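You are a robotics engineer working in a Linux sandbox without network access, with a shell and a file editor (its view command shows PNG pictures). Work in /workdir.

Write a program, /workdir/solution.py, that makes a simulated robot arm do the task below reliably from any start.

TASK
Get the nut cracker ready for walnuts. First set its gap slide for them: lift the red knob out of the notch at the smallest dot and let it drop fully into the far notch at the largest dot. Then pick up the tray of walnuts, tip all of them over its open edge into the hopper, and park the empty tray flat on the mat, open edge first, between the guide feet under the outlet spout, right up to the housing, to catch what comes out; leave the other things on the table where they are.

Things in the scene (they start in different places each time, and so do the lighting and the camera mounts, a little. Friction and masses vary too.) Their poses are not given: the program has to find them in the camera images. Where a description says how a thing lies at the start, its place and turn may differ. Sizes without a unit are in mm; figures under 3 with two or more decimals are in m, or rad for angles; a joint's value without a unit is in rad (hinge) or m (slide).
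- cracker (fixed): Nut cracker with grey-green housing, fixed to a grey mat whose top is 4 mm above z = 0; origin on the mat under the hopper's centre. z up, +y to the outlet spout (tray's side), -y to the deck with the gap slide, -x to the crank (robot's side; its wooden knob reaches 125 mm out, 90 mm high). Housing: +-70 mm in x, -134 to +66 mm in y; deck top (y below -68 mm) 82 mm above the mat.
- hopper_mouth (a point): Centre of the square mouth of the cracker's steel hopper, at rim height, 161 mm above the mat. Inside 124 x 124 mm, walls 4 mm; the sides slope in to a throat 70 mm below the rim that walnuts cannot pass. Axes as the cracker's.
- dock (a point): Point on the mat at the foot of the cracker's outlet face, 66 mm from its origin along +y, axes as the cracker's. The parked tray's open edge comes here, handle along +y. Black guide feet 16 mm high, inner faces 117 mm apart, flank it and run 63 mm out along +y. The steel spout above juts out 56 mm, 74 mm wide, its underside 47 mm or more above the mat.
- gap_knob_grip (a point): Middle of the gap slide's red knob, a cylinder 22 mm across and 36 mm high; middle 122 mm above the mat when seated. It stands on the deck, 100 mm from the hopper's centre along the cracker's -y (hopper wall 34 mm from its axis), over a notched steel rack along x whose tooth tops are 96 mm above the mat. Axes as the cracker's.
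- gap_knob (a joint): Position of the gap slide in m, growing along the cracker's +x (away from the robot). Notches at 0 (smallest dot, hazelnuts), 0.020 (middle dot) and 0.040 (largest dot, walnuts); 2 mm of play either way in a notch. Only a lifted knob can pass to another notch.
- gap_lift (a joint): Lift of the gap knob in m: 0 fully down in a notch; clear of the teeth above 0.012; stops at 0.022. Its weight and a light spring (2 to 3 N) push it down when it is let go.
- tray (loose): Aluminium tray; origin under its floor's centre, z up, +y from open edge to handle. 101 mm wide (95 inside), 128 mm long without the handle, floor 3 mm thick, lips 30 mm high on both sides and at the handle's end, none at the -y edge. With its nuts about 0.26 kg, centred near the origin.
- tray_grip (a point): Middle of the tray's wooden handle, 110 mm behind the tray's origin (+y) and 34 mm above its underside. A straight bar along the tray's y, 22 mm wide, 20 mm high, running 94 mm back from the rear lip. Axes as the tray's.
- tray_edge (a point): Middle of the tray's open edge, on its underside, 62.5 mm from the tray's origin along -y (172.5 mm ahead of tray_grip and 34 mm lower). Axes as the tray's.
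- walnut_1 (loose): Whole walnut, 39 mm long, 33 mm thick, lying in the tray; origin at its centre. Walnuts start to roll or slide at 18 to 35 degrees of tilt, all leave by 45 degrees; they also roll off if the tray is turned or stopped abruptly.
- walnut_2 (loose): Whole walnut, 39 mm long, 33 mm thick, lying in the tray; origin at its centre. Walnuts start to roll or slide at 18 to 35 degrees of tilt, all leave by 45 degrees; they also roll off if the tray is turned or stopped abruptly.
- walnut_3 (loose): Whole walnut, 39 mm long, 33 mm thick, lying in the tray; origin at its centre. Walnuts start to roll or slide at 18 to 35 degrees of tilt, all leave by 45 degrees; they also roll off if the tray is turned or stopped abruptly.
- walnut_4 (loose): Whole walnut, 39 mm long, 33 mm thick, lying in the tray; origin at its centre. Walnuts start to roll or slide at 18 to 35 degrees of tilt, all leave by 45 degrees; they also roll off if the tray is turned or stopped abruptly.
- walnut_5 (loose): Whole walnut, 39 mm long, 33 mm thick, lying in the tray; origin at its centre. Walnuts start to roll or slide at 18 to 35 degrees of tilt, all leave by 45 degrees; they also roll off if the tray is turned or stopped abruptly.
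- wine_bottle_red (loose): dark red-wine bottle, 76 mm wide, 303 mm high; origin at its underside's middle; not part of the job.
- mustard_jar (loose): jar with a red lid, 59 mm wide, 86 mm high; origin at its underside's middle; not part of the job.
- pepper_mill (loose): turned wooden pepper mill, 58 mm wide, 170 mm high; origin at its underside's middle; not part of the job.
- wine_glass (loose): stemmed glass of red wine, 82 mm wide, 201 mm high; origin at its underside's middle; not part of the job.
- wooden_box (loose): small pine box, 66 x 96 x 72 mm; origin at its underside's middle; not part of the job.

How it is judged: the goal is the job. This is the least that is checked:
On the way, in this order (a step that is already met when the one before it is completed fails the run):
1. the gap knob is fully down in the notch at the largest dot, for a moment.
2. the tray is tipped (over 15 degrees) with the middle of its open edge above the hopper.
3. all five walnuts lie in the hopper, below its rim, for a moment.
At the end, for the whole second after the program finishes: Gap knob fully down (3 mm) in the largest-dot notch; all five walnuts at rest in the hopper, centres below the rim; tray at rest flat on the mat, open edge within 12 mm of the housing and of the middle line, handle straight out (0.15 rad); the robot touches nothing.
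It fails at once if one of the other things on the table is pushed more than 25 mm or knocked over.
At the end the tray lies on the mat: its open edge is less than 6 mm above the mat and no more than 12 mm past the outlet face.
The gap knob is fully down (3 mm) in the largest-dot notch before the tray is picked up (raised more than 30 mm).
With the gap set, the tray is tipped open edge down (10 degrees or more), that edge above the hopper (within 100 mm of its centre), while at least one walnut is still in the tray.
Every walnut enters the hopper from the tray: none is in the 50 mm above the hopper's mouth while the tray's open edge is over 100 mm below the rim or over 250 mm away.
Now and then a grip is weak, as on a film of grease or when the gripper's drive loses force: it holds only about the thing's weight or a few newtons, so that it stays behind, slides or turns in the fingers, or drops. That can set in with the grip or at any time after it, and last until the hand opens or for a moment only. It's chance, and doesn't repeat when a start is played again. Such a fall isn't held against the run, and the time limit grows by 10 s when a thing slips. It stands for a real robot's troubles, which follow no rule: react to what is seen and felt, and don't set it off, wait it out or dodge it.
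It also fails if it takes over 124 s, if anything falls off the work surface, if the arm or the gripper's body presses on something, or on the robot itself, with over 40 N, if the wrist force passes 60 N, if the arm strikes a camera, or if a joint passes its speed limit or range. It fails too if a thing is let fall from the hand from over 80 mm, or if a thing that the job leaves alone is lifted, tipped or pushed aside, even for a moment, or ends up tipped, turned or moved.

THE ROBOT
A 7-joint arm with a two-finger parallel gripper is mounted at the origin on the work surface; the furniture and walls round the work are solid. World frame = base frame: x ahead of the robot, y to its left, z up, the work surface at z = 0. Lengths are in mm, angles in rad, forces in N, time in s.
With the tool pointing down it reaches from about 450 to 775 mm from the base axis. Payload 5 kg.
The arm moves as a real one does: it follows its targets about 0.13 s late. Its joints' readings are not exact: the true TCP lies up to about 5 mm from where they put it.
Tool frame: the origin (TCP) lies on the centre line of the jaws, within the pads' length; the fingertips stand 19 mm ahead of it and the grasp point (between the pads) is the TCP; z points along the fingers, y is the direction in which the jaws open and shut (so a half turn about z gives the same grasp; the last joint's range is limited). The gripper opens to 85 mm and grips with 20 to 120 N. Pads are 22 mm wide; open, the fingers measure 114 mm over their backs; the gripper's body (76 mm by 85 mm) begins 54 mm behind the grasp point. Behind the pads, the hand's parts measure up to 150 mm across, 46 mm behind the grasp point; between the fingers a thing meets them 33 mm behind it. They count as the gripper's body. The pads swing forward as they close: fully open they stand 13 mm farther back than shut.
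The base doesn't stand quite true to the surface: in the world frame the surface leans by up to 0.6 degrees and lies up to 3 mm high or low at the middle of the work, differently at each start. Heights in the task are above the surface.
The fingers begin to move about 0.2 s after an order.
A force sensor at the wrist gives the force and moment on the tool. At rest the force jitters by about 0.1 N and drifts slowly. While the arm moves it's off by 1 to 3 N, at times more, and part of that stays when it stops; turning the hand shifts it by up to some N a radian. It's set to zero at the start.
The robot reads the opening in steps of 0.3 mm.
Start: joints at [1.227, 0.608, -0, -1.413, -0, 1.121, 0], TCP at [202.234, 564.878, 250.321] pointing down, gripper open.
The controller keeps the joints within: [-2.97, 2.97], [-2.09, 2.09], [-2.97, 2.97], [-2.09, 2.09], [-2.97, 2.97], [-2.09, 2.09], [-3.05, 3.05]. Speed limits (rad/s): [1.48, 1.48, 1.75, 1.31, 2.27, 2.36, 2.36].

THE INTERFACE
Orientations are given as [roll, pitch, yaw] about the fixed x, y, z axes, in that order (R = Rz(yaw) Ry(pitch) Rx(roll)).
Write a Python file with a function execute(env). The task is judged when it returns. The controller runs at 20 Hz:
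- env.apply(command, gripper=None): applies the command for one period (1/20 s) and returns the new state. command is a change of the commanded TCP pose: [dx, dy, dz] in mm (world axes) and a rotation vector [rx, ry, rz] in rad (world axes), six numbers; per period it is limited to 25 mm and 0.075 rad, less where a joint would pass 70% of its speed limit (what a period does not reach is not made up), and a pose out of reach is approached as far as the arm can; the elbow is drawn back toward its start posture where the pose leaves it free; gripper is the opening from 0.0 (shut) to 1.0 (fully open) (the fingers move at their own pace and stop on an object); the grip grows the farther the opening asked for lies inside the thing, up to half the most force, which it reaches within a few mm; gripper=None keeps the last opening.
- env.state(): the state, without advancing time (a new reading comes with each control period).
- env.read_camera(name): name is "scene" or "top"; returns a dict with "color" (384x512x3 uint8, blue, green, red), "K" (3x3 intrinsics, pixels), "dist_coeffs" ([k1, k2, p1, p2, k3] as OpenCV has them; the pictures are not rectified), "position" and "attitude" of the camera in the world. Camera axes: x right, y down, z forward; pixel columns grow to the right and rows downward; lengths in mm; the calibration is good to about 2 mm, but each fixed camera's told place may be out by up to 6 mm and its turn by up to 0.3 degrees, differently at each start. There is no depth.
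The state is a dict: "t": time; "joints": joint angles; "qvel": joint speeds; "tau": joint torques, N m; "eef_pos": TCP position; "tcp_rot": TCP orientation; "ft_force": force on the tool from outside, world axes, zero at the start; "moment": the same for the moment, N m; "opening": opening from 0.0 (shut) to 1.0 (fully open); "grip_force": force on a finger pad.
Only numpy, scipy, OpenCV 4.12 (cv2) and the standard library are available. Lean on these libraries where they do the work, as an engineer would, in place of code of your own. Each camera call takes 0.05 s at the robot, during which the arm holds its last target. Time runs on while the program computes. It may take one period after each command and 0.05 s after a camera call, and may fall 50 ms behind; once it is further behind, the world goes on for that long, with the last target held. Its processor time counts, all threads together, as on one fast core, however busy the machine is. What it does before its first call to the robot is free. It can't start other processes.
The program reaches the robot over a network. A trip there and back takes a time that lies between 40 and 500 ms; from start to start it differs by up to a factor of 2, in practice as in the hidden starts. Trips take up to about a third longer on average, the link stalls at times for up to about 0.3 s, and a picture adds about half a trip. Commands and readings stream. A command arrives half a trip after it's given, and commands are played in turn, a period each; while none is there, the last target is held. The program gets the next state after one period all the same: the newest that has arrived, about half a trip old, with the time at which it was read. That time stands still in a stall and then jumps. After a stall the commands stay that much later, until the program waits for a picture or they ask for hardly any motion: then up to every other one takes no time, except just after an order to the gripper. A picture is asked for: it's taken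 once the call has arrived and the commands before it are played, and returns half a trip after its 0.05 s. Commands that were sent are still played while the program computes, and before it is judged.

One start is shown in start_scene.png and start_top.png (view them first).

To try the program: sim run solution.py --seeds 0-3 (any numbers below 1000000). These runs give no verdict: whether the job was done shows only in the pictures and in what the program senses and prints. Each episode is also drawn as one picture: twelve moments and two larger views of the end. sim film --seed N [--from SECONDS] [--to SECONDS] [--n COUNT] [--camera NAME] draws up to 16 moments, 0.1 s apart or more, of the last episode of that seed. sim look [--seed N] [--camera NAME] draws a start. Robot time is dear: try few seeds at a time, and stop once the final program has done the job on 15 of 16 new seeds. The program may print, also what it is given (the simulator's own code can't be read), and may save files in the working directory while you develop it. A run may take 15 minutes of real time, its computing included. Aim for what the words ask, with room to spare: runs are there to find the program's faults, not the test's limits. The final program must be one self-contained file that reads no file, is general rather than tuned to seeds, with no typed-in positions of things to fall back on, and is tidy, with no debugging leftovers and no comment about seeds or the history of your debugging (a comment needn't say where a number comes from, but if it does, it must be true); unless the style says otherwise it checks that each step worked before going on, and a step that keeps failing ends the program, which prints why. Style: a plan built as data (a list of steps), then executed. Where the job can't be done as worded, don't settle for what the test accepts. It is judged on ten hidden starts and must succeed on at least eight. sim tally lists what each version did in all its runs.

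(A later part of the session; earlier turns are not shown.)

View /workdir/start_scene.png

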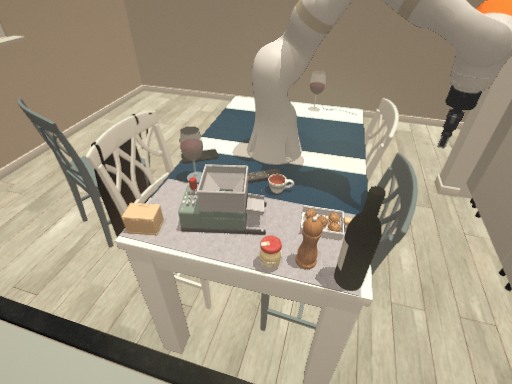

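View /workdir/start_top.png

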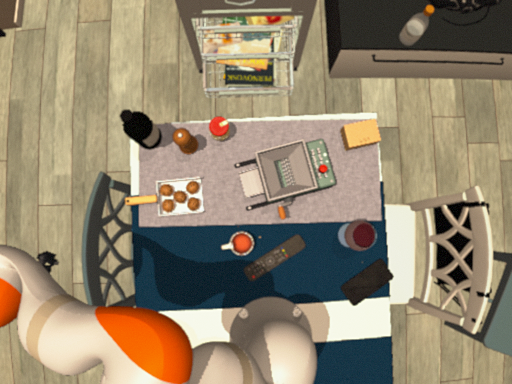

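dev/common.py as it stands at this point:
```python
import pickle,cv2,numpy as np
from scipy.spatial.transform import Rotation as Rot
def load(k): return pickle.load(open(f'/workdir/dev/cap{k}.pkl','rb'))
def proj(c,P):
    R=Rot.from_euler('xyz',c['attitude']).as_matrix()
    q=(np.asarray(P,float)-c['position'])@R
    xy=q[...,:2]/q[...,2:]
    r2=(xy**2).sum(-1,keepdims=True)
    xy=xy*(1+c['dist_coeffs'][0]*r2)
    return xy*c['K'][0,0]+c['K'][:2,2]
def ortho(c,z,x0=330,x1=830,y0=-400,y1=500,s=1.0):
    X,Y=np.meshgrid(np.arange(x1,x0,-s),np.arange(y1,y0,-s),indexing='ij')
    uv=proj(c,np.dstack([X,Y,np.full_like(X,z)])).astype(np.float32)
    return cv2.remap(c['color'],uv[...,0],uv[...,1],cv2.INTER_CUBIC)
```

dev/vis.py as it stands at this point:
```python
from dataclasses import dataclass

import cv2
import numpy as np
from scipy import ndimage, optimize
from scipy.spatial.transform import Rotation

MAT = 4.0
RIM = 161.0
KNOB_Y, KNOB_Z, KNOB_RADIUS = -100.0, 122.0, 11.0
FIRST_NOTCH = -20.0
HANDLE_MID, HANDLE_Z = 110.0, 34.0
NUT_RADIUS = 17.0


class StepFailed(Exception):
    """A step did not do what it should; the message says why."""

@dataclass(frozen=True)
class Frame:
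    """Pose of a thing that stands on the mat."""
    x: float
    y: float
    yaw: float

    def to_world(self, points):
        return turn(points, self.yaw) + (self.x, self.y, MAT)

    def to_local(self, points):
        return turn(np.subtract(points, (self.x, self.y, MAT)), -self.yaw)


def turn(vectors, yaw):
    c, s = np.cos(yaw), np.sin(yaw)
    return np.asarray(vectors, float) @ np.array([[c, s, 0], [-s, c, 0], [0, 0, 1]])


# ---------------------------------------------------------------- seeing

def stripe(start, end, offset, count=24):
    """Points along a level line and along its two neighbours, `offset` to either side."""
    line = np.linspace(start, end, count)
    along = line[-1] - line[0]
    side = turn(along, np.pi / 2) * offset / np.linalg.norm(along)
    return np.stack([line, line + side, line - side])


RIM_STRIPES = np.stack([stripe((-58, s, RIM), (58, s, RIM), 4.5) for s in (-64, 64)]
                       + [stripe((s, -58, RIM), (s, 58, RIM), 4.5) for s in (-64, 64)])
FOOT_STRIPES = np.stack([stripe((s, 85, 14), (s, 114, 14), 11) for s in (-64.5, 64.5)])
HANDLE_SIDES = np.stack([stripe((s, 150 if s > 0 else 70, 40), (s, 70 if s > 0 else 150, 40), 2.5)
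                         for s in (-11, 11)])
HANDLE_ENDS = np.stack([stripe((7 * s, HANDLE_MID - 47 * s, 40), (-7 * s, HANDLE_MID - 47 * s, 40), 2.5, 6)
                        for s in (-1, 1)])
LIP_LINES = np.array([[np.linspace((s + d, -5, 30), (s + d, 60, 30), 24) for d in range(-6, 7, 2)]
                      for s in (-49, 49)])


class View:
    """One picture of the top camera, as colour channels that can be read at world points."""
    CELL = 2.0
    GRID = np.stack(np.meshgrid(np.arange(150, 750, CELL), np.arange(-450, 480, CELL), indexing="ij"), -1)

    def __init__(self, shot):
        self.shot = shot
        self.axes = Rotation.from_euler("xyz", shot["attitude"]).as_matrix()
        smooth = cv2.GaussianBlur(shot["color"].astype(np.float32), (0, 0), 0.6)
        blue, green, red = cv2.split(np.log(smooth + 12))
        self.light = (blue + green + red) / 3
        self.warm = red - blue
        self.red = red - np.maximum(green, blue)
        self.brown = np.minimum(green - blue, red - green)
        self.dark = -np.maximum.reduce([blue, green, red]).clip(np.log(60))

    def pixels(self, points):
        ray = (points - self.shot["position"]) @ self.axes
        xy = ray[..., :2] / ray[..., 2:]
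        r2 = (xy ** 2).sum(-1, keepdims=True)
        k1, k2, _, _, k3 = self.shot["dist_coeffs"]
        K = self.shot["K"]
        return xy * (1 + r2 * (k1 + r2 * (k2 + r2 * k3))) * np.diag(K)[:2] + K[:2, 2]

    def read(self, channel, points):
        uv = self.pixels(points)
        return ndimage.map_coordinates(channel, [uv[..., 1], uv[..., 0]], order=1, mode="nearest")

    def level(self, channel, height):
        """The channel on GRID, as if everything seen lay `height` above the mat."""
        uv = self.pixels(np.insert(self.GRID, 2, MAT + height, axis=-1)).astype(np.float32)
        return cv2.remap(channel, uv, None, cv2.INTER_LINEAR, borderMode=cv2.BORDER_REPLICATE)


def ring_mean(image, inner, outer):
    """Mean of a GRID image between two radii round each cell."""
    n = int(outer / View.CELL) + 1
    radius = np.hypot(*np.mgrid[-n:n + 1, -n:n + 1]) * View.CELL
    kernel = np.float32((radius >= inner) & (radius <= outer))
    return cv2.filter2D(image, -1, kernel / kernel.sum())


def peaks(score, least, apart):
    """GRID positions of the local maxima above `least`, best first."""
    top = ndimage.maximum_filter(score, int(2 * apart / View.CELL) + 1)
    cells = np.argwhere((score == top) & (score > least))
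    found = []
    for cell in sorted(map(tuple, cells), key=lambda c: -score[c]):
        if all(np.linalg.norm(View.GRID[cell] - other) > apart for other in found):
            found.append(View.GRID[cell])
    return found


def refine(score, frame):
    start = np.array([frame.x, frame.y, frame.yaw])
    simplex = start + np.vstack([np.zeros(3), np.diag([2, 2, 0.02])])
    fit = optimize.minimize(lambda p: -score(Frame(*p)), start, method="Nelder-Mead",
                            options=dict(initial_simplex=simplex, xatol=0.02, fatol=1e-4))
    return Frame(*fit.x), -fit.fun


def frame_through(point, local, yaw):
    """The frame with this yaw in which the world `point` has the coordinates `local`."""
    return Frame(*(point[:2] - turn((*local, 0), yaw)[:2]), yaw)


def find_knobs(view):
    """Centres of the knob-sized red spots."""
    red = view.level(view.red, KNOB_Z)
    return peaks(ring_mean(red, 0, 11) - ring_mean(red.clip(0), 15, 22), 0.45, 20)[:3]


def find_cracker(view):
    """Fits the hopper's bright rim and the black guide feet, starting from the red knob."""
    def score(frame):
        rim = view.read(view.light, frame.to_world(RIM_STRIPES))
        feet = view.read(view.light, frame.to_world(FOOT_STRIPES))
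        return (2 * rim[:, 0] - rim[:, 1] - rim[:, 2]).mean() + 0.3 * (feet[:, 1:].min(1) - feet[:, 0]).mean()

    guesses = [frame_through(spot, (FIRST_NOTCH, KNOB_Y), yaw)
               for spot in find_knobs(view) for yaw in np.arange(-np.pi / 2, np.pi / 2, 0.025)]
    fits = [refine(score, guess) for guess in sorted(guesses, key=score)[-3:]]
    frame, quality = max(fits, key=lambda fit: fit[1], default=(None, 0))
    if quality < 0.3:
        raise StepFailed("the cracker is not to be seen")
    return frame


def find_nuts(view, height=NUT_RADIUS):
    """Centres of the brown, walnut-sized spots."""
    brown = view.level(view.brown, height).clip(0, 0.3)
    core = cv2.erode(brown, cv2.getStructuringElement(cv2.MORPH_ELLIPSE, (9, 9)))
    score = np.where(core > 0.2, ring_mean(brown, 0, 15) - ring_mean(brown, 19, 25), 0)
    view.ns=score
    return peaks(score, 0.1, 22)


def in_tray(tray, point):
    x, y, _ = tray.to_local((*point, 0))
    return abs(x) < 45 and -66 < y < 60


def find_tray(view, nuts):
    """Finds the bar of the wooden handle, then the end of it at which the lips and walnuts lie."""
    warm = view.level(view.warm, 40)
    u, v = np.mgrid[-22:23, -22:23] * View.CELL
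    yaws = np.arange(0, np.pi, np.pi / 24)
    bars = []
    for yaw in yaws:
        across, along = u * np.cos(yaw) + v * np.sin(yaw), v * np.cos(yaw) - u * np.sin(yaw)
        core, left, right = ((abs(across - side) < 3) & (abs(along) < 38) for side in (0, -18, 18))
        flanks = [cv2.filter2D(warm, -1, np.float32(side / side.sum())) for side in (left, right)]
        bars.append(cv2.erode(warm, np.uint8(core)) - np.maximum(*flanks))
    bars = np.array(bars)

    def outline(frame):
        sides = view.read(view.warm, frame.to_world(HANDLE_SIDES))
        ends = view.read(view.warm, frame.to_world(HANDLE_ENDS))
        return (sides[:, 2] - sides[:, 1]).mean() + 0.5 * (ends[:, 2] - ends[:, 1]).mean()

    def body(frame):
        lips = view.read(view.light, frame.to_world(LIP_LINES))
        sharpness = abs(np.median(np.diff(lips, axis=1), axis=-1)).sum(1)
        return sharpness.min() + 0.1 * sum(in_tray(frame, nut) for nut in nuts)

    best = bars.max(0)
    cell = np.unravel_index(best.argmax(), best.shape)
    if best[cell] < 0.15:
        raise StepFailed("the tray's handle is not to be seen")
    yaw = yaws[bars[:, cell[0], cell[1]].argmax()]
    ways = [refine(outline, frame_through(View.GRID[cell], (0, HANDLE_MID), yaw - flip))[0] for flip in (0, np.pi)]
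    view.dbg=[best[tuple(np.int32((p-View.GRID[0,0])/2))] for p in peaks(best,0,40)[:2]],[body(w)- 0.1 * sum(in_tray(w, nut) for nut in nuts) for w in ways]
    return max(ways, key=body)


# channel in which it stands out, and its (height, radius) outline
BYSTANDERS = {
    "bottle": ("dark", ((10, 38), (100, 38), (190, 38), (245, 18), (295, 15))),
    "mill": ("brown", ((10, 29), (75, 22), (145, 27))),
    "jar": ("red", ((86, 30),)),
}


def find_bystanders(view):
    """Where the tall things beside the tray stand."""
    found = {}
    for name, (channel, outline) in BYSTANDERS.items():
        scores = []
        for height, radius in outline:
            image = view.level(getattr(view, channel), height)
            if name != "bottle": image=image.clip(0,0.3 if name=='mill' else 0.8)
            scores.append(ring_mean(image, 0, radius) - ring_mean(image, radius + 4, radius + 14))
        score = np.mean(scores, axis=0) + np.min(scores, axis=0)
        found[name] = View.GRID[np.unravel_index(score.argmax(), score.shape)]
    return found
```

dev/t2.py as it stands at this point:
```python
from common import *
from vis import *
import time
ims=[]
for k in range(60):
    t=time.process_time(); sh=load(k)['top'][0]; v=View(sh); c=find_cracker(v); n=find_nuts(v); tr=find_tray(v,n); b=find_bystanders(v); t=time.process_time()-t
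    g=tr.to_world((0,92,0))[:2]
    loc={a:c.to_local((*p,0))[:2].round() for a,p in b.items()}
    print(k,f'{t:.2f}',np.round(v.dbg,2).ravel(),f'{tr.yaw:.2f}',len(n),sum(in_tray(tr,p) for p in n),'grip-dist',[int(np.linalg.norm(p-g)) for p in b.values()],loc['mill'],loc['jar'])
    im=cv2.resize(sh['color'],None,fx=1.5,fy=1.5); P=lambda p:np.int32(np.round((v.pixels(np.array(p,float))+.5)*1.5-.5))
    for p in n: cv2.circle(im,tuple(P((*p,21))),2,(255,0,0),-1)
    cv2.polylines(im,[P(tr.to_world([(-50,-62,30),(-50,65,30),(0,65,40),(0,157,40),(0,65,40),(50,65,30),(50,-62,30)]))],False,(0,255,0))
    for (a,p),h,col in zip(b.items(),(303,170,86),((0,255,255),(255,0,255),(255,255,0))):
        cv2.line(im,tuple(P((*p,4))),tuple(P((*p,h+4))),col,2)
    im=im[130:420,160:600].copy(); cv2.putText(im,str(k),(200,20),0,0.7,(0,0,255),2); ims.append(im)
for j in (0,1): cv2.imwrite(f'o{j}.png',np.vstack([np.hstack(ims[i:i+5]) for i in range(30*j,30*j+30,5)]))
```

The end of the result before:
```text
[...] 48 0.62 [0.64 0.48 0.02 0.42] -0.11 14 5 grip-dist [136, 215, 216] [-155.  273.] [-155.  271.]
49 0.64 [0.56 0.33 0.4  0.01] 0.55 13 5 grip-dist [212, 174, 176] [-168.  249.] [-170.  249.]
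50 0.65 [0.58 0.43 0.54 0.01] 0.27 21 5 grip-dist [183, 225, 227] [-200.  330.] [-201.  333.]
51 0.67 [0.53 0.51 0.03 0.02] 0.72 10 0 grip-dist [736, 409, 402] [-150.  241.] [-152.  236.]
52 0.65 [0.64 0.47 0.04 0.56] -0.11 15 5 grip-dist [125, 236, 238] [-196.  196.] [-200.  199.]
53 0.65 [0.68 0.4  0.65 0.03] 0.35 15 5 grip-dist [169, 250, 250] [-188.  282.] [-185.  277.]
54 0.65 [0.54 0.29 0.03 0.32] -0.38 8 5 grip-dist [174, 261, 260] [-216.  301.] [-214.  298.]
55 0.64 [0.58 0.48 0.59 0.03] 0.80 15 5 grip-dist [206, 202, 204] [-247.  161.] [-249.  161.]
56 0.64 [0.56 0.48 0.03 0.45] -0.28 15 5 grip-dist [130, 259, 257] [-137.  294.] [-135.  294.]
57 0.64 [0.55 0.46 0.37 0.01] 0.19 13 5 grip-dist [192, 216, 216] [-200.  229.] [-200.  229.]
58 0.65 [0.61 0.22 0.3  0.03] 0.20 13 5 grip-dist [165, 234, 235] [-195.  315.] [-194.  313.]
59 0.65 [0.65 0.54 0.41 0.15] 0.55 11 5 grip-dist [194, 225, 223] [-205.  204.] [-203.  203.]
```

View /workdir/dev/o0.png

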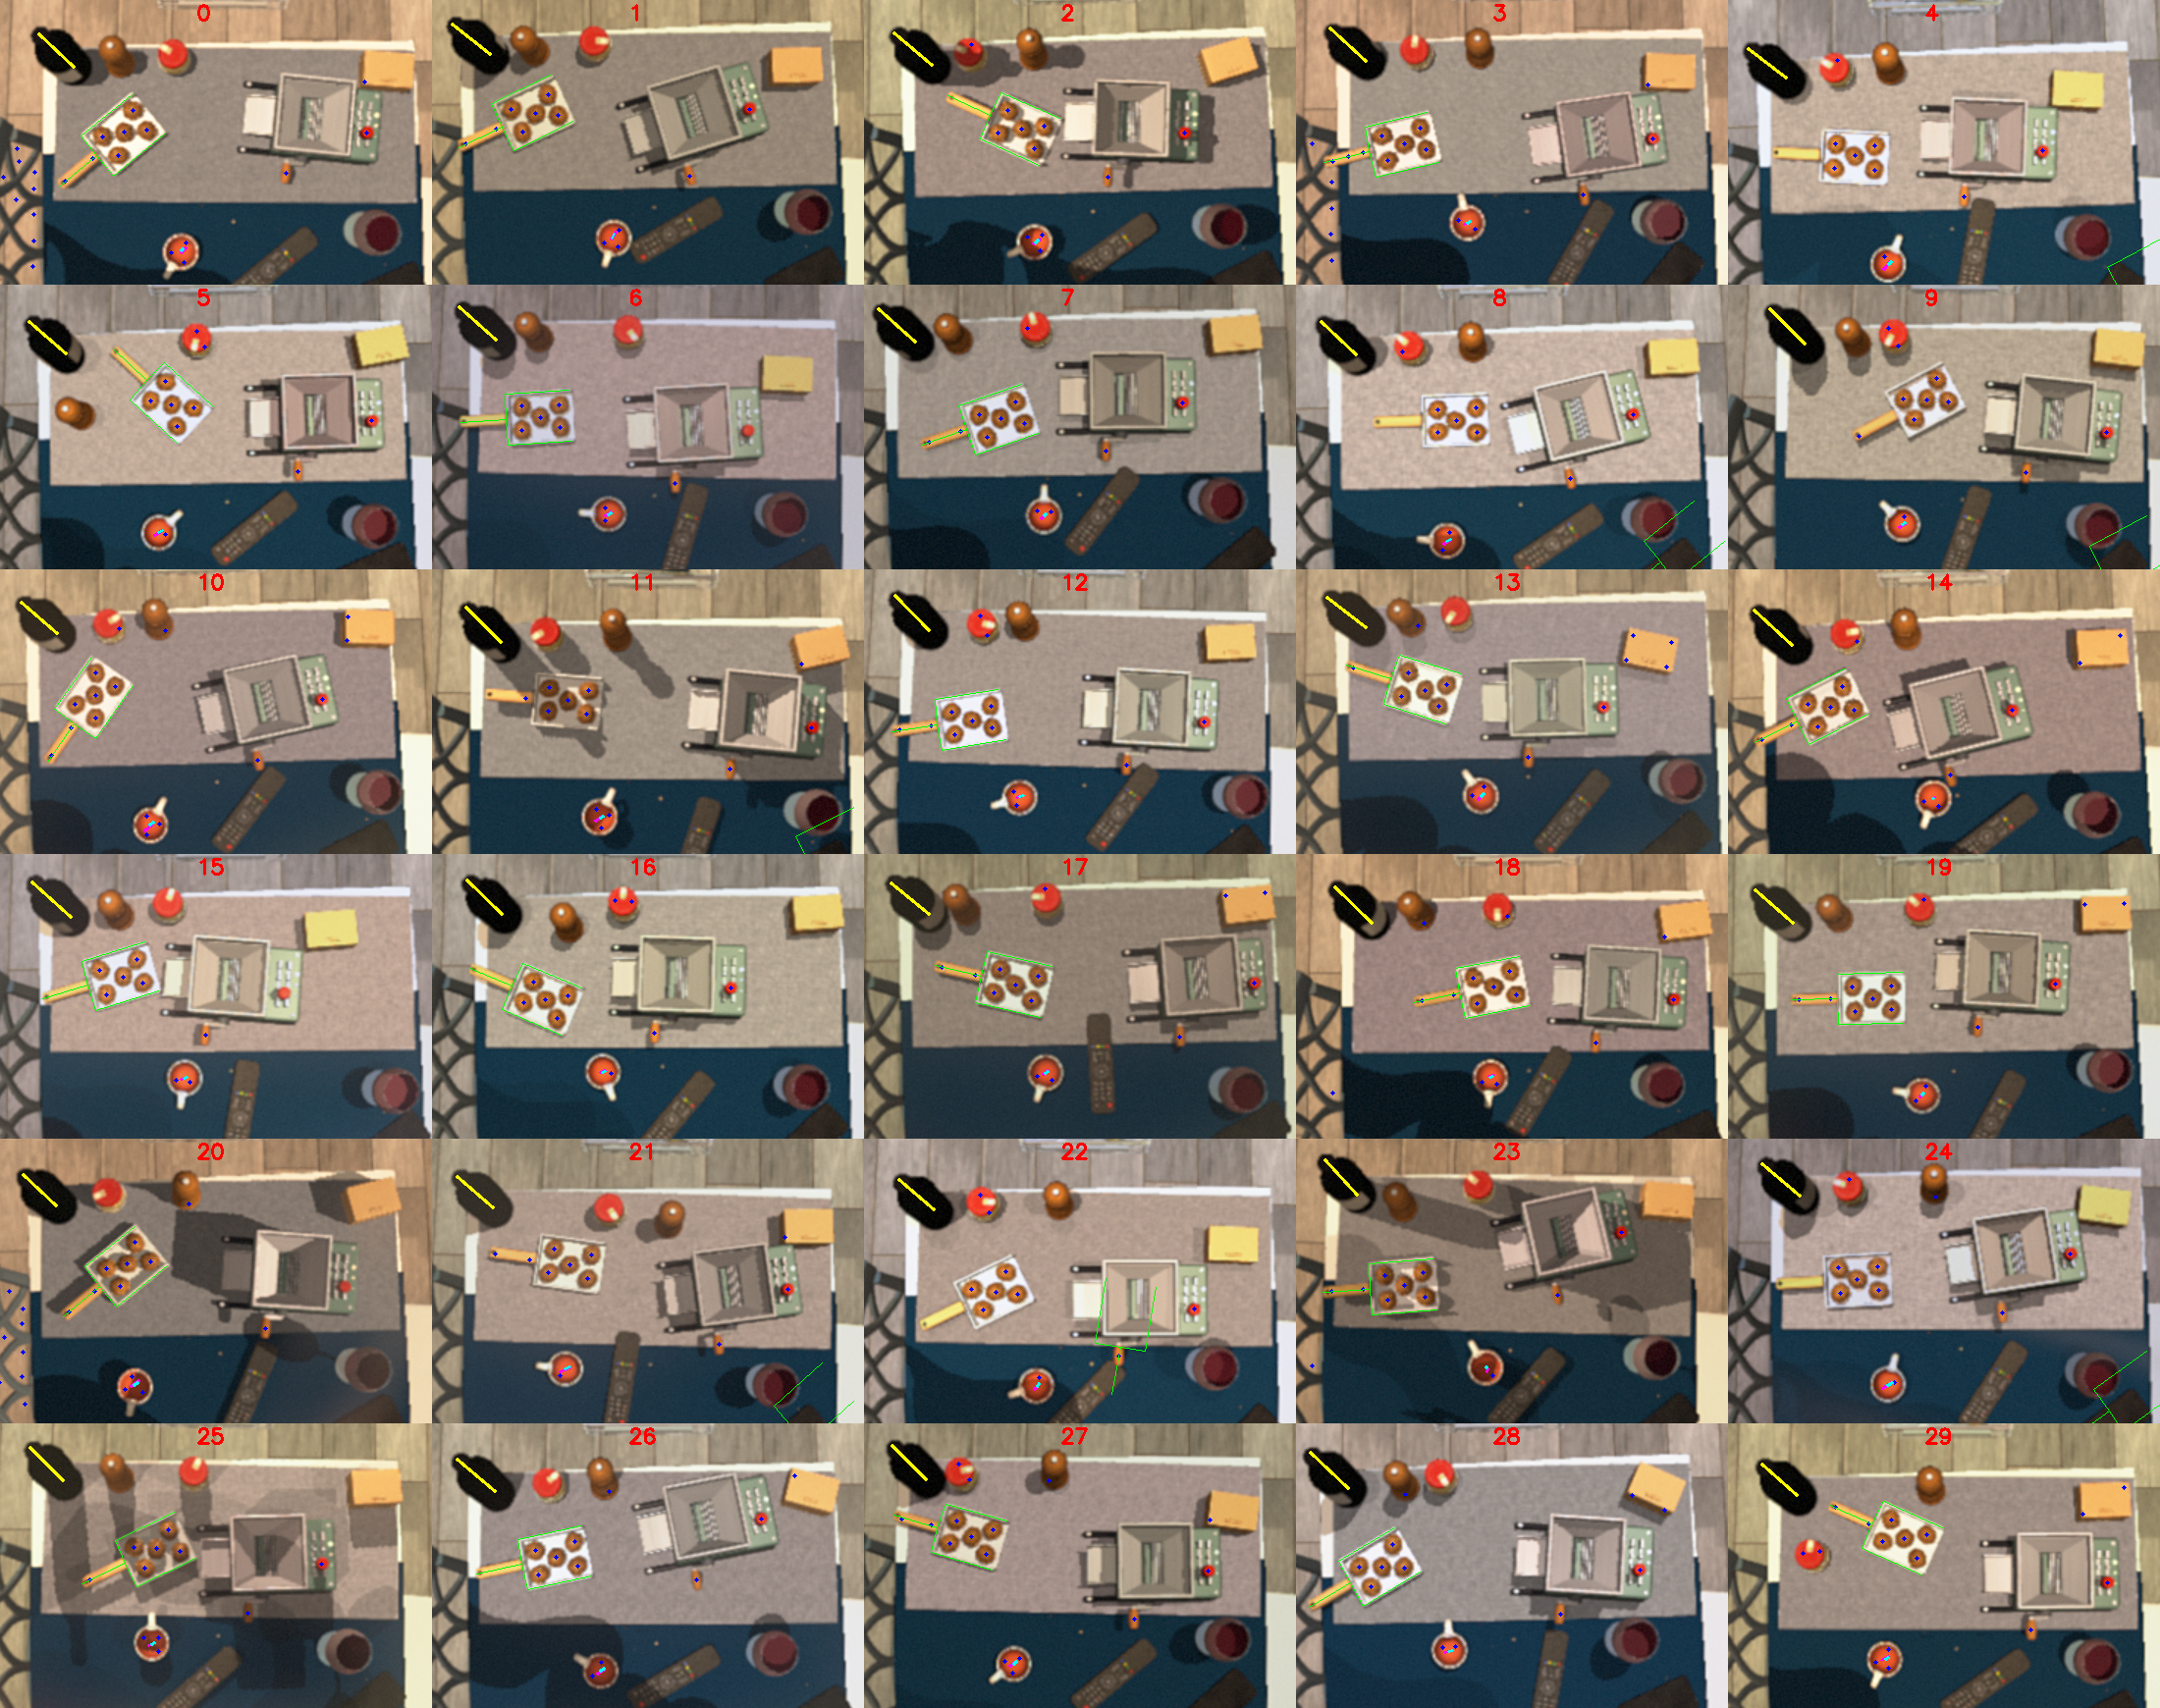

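```bash
cd /workdir/dev; python3 - <<'E'
s=open('vis.py').read()
s=s.replace('''        self.warm = red - blue
        self.red = red - np.maximum(green, blue)
        self.brown = np.minimum(green - blue, red - green)
''','''        self.warm = self.above_median(red - blue)
        self.red = self.above_median(red - np.maximum(green, blue))
        self.brown = np.minimum(self.above_median(green - blue), self.above_median(red - green))
''')
s=s.replace('''    def pixels(''','''    def above_median(self, channel):
        """How far a channel exceeds its usual value on the table, which takes out the light's tint."""
        return (channel - np.median(self.level(channel, 0)[self.WORK])).clip(0)

    def pixels(''')
s=s.replace('''
    def __init__(self, shot):''','''    WORK = np.linalg.norm(GRID, axis=-1) > 380

    def __init__(self, shot):''')
s=s.replace("red.clip(0)","red").replace("score.argmax(), score.shape","(score*View.WORK).argmax(), score.shape")
s=s.replace(".clip(0, 0.3)",".clip(0, 0.2)").replace("core > 0.2","core > 0.12").replace("peaks(score, 0.1, 22)","peaks(score, 0.06, 22)").replace("0.3 if name=='mill' else 0.8","0.2 if name=='mill' else 0.6").replace("0.45, 20","0.3, 20")
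open('vis.py','w').write(s)
s=open('t2.py').read()
s=s.replace("'grip-dist',[int(np.linalg.norm(p-g)) for p in b.values()]","'tray:',[(a,*map(int,tr.to_local((*p,0))[:2])) for a,p in b.items() if np.linalg.norm(p-g)<135],'dock:'").replace("loc['mill'],loc['jar']","[(a,*map(int,p)) for a,p in loc.items() if abs(p[0])<115 and p[1]<440]")
open('t2.py','w').write(s)
E
python3 t2.py
```

View /workdir/dev/o1.png

```text
0 0.79 [0.57 0.11 0.59 0.02] 0.70 17 5 tray: [] dock: [('mill', 73, 366), ('jar', 96, 268)]
1 0.77 [0.65 0.09 0.45 0.02] 0.41 18 5 tray: [] dock: []
2 0.69 [0.49 0.07 0.02 0.46] -0.45 15 5 tray: [('jar', 90, 145)] dock: [('bottle', 114, 400)]
3 0.68 [0.54 0.2  0.3  0.04] 0.22 23 5 tray: [] dock: []
4 0.68 [0.35 0.16 0.03 0.28] -0.08 13 5 tray: [] dock: []
5 0.67 [0.49 0.07 0.02 0.2 ] -0.77 11 5 tray: [('jar', 121, 43)] dock: []
6 0.68 [0.41 0.04 0.29 0.04] 0.09 11 5 tray: [] dock: []
7 0.68 [0.66 0.13 0.33 0.08] 0.31 15 5 tray: [] dock: [('bottle', 114, 409)]
8 0.67 [0.37 0.05 0.27 0.01] -0.01 11 5 tray: [] dock: []
9 0.67 [0.51 0.05 0.43 0.01] 0.50 13 5 tray: [] dock: []
10 0.67 [0.6  0.1  0.35 0.02] 0.93 16 5 tray: [] dock: []
11 0.68 [0.48 0.42 0.   0.38] -0.08 16 5 tray: [('bottle', 108, 145), ('jar', 120, 46)] dock: []
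12 0.73 [0.55 0.05 0.38 0.02] 0.18 13 5 tray: [] dock: []
13 0.76 [0.58 0.07 0.02 0.28] -0.32 12 5 tray: [('bottle', 85, 152), ('mill', 114, 58)] dock: []
14 0.73 [0.6  0.07 0.41 0.02] 0.45 13 5 tray: [] dock: []
15 0.74 [0.38 0.2  0.35 0.02] 0.29 13 5 tray: [] dock: [('bottle', 114, 325), ('mill', 112, 217)]
16 0.77 [0.53 0.03 0.02 0.34] -0.39 12 5 tray: [] dock: [('mill', 94, 206)]
17 0.77 [0.57 0.08 0.   0.45] -0.25 16 5 tray: [('mill', 115, 120)] dock: []
18 0.81 [0.65 0.11 0.4  0.01] 0.19 13 5 tray: [] dock: []
19 0.84 [0.59 0.06 0.2  0.01] 0.01 16 5 tray: [] dock: [('bottle', 87, 421), ('mill', 93, 319)]
20 0.75 [0.64 0.23 0.73 0.03] 0.66 14 5 tray: [] dock: []
21 0.73 [0.45 0.19 0.04 0.44] -0.12 11 5 tray: [('bottle', 93, 174)] dock: []
22 0.76 [0.28 0.16 0.37 0.03] 0.46 11 5 tray: [] dock: []
23 0.83 [0.64 0.11 0.6  0.05] 0.10 16 5 tray: [] dock: []
24 0.76 [0.43 0.25 0.33 0.02] 0.06 12 5 tray: [] dock: []
25 0.74 [0.44 0.1  0.32 0.03] 0.47 13 5 tray: [] dock: []
26 0.74 [0.5  0.05 0.33 0.01] 0.20 15 5 tray: [] dock: [('mill', 110, 172)]
27 0.73 [0.67 0.09 0.01 0.42] -0.25 20 5 tray: [('bottle', 91, 124), ('jar', 109, 46)] dock: []
28 0.83 [0.55 0.06 0.64 0.01] 0.51 16 5 tray: [] dock: []
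29 0.91 [0.57 0.09 0.02 0.36] -0.41 18 5 tray: [('jar', -103, 142)] dock: []
30 0.87 [0.66 0.28 0.01 0.44] -0.10 15 5 tray: [('mill', 119, 34), ('jar', 110, 126)] dock: []
31 0.82 [0.5  0.05 0.65 0.03] 0.09 15 5 tray: [] dock: []
32 0.88 [0.49 0.06 0.31 0.03] 0.56 11 5 tray: [] dock: []
33 0.90 [0.48 0.2  0.3  0.01] -0.00 11 5 tray: [('bottle', 125, 124)] dock: []
34 0.75 [0.37 0.04 0.33 0.01] 0.68 8 5 tray: [] dock: []
35 0.71 [0.54 0.11 0.34 0.02] 0.55 15 5 tray: [] dock: []
36 0.73 [0.43 0.12 0.39 0.01] 0.29 11 5 tray: [] dock: []
37 0.72 [0.5  0.1  0.01 0.35] -0.37 11 5 tray: [('bottle', 113, 145)] dock: []
38 0.70 [0.45 0.05 0.01 0.23] -0.23 10 5 tray: [('bottle', 92, 132), ('mill', 111, 40)] dock: []
39 0.70 [0.47 0.05 0.01 0.33] -0.05 12 5 tray: [('bottle', 107, 104)] dock: []
40 0.69 [0.46 0.37 0.03 0.39] -0.45 11 5 tray: [('jar', -93, 163)] dock: [('bottle', 74, 435), ('mill', 91, 170), ('jar', -29, 396)]
41 0.70 [0.62 0.08 0.56 0.04] 0.11 13 5 tray: [] dock: []
42 0.71 [0.48 0.05 0.5  0.05] 0.54 15 5 tray: [] dock: []
43 0.69 [0.4  0.05 0.27 0.05] 0.23 12 5 tray: [] dock: []
44 0.69 [0.54 0.14 0.61 0.07] -0.03 19 5 tray: [] dock: [('mill', 114, 306), ('jar', 92, 189)]
45 0.69 [0.65 0.15 0.35 0.01] 0.25 17 5 tray: [] dock: []
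46 0.71 [0.38 0.04 0.38 0.02] -0.00 10 5 tray: [] dock: []
47 0.74 [0.52 0.06 0.4  0.03] 0.36 16 5 tray: [] dock: []
48 0.70 [0.62 0.05 0.02 0.45] -0.11 17 5 tray: [('mill', 106, 64)] dock: []
49 0.73 [0.55 0.06 0.4  0.01] 0.55 16 5 tray: [] dock: []
50 0.77 [0.53 0.18 0.54 0.01] 0.27 15 5 tray: [] dock: []
51 0.69 [0.48 0.14 0.01 0.35] -0.15 14 5 tray: [('bottle', 107, 120), ('mill', 117, 28)] dock: []
52 0.70 [0.62 0.13 0.04 0.56] -0.11 12 5 tray: [('bottle', 95, 173), ('jar', 108, 68)] dock: [('bottle', 95, 410), ('jar', 107, 305)]
53 0.68 [0.63 0.22 0.65 0.03] 0.33 16 5 tray: [] dock: []
54 0.68 [0.54 0.04 0.03 0.32] -0.38 11 5 tray: [('jar', 110, 98)] dock: []
55 0.67 [0.57 0.28 0.6  0.03] 0.80 18 5 tray: [] dock: [('bottle', 65, 400), ('mill', 59, 184), ('jar', 66, 296)]
56 0.67 [0.55 0.12 0.03 0.45] -0.28 16 5 tray: [('bottle', 96, 179), ('mill', 127, 66)] dock: []
57 0.68 [0.54 0.15 0.36 0.01] 0.19 19 5 tray: [] dock: []
58 0.69 [0.6  0.07 0.33 0.03] 0.19 16 5 tray: [] dock: []
59 0.71 [0.64 0.05 0.4  0.14] 0.57 14 5 tray: [] dock: []
```

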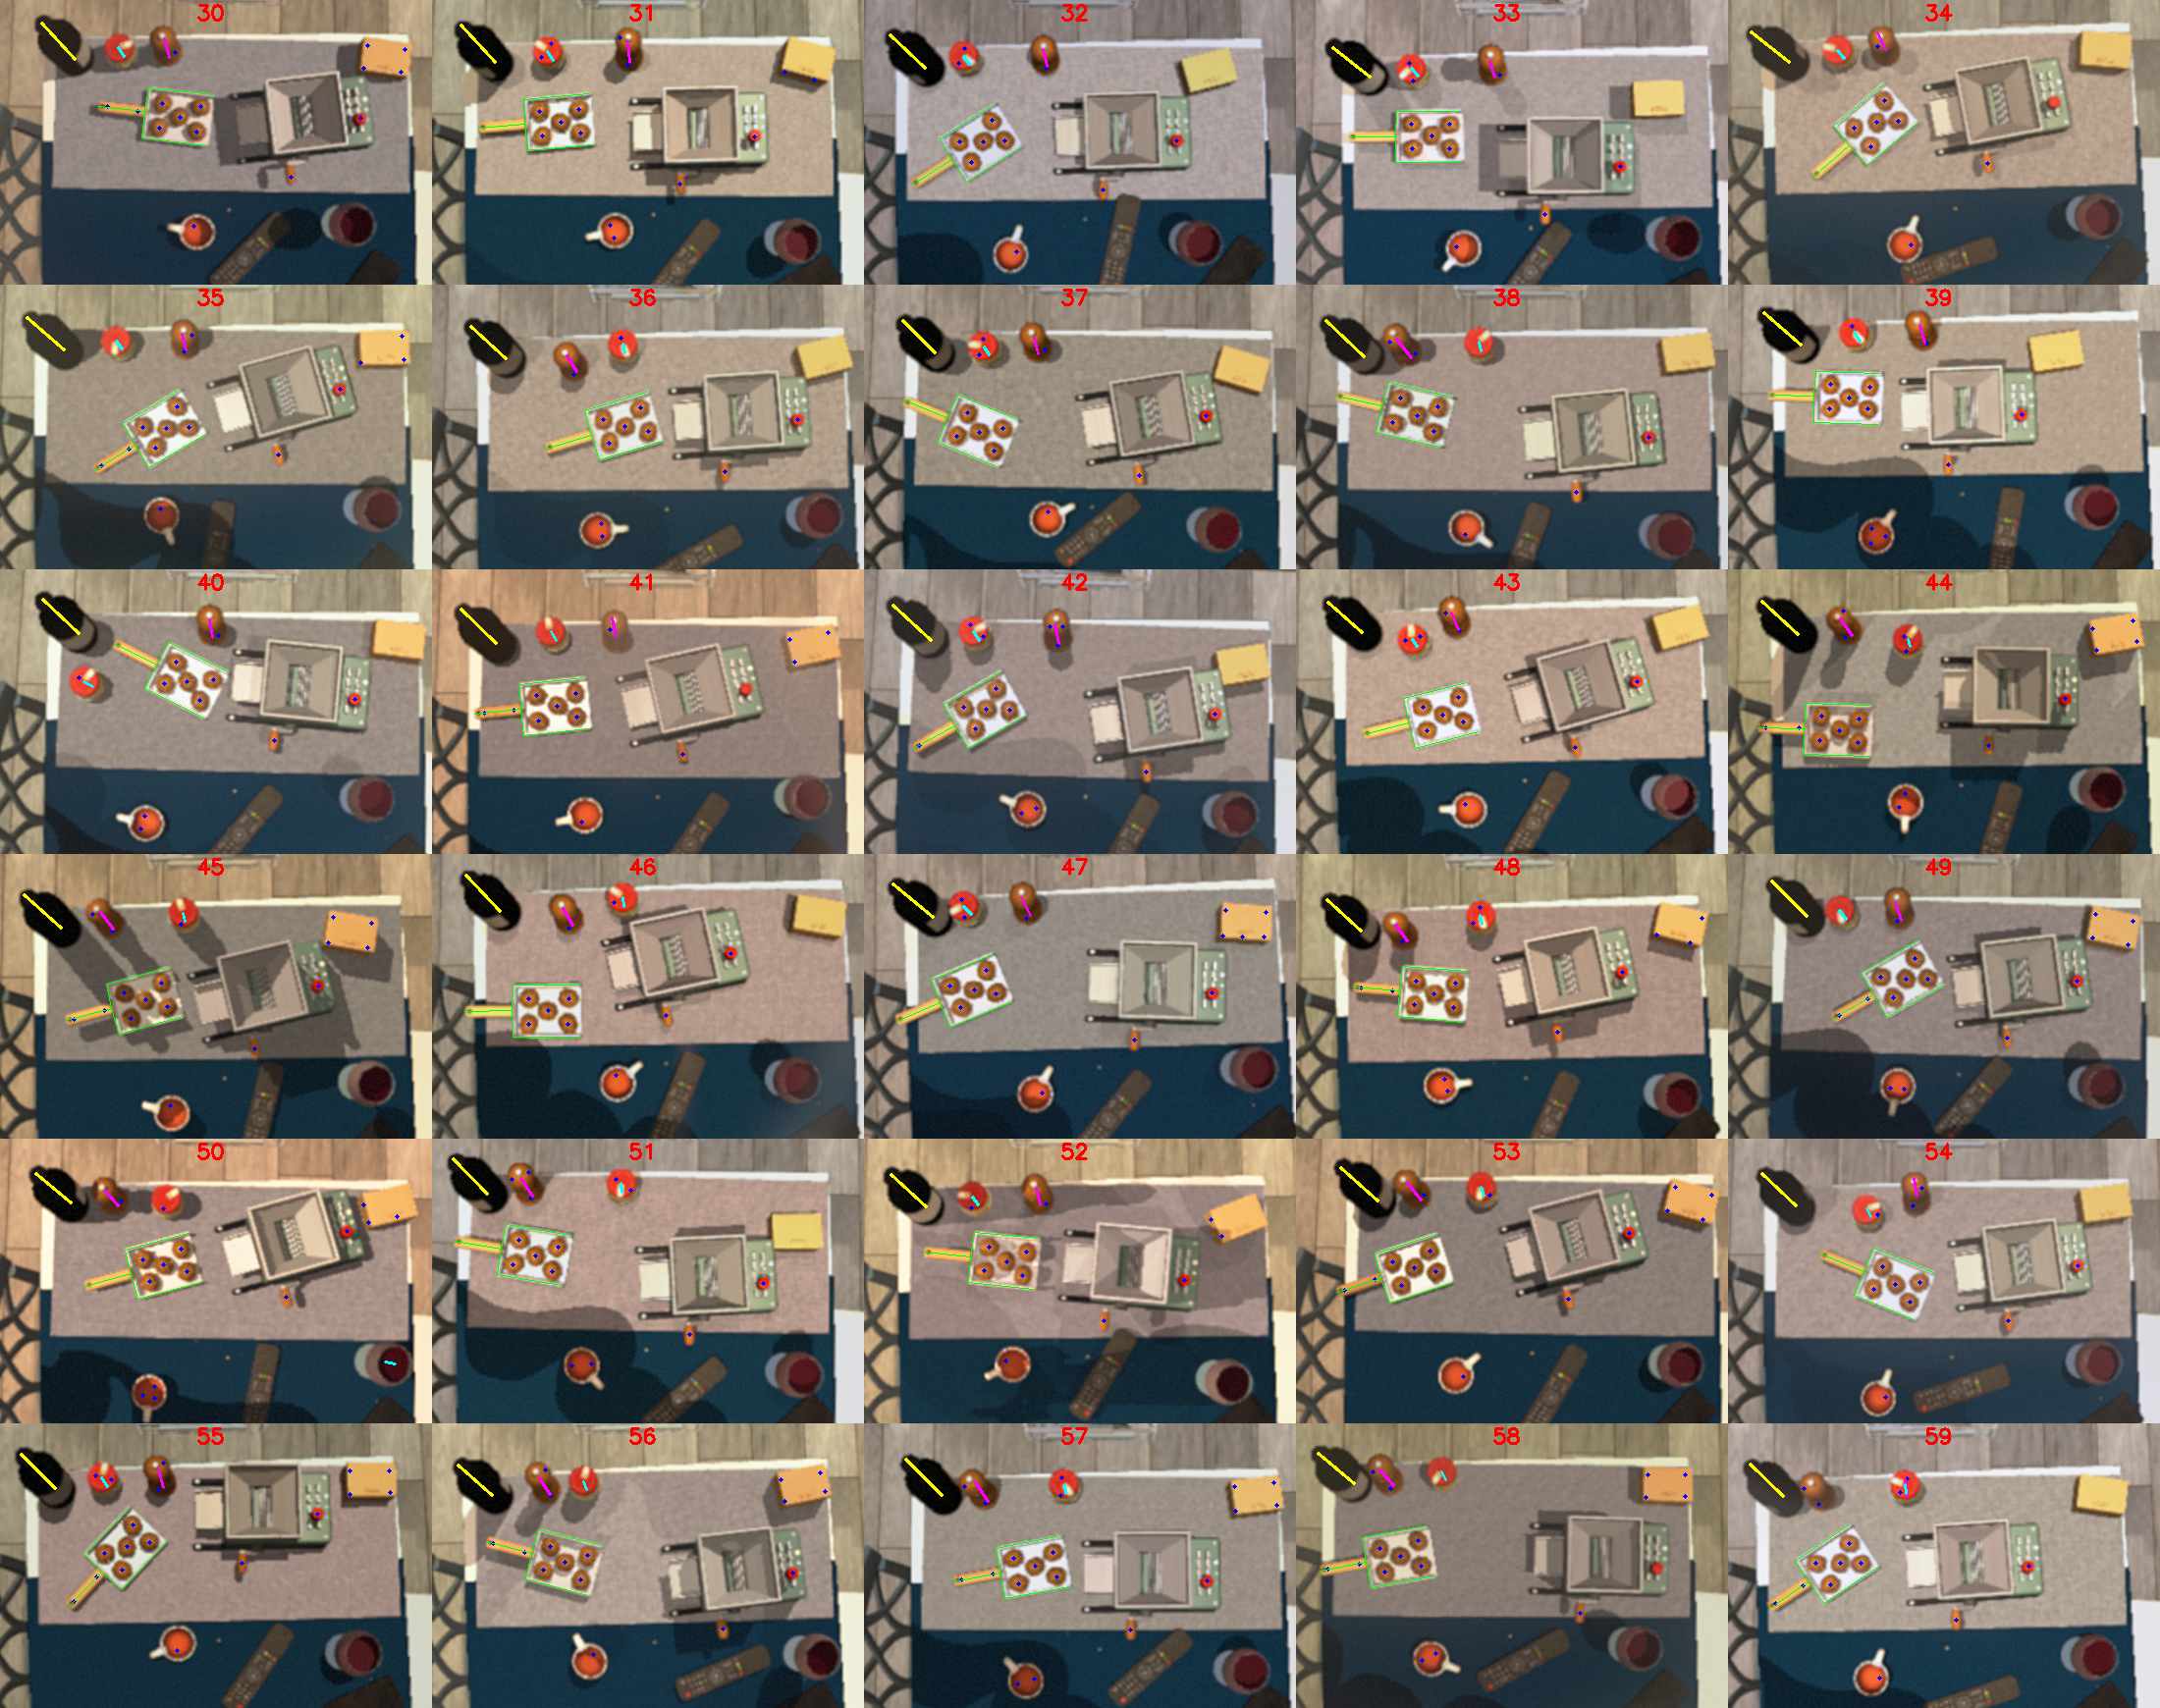

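```bash
cd /workdir/dev; cat > z4.py <<'E'
from common import *
from vis import *
ims=[]
for k in (55,40,16,27):
    sh=load(k)['top'][0]; v=View(sh); c=find_cracker(v); b=find_bystanders(v)
    X,Y=np.meshgrid(np.arange(200,-120,-.7),np.arange(480,-100,-.7),indexing='ij')
    uv=v.pixels(c.to_world(np.dstack([X,Y,0*X+10]))).astype(np.float32)
    im=cv2.remap(sh['color'],uv,None,cv2.INTER_CUBIC)
    P=lambda x,y:(int((480-y)/.7),int((200-x)/.7))
    cv2.rectangle(im,P(50.5,66),P(-50.5,194),(0,255,0))
    for (a,p),r in zip(b.items(),(38,29,30)):
        cv2.circle(im,P(*c.to_local((*p,0))[:2]),int(r/.7),(0,255,255))
    ims.append(im)
cv2.imwrite('o.png',np.vstack([np.hstack(ims[:2]),np.hstack(ims[2:])]))
E
python3 z4.py; cd ..; sim look --seed 55 --camera scene
```

View /workdir/dev/o.png

```text
picture: /workdir/pics/look_1.png
```

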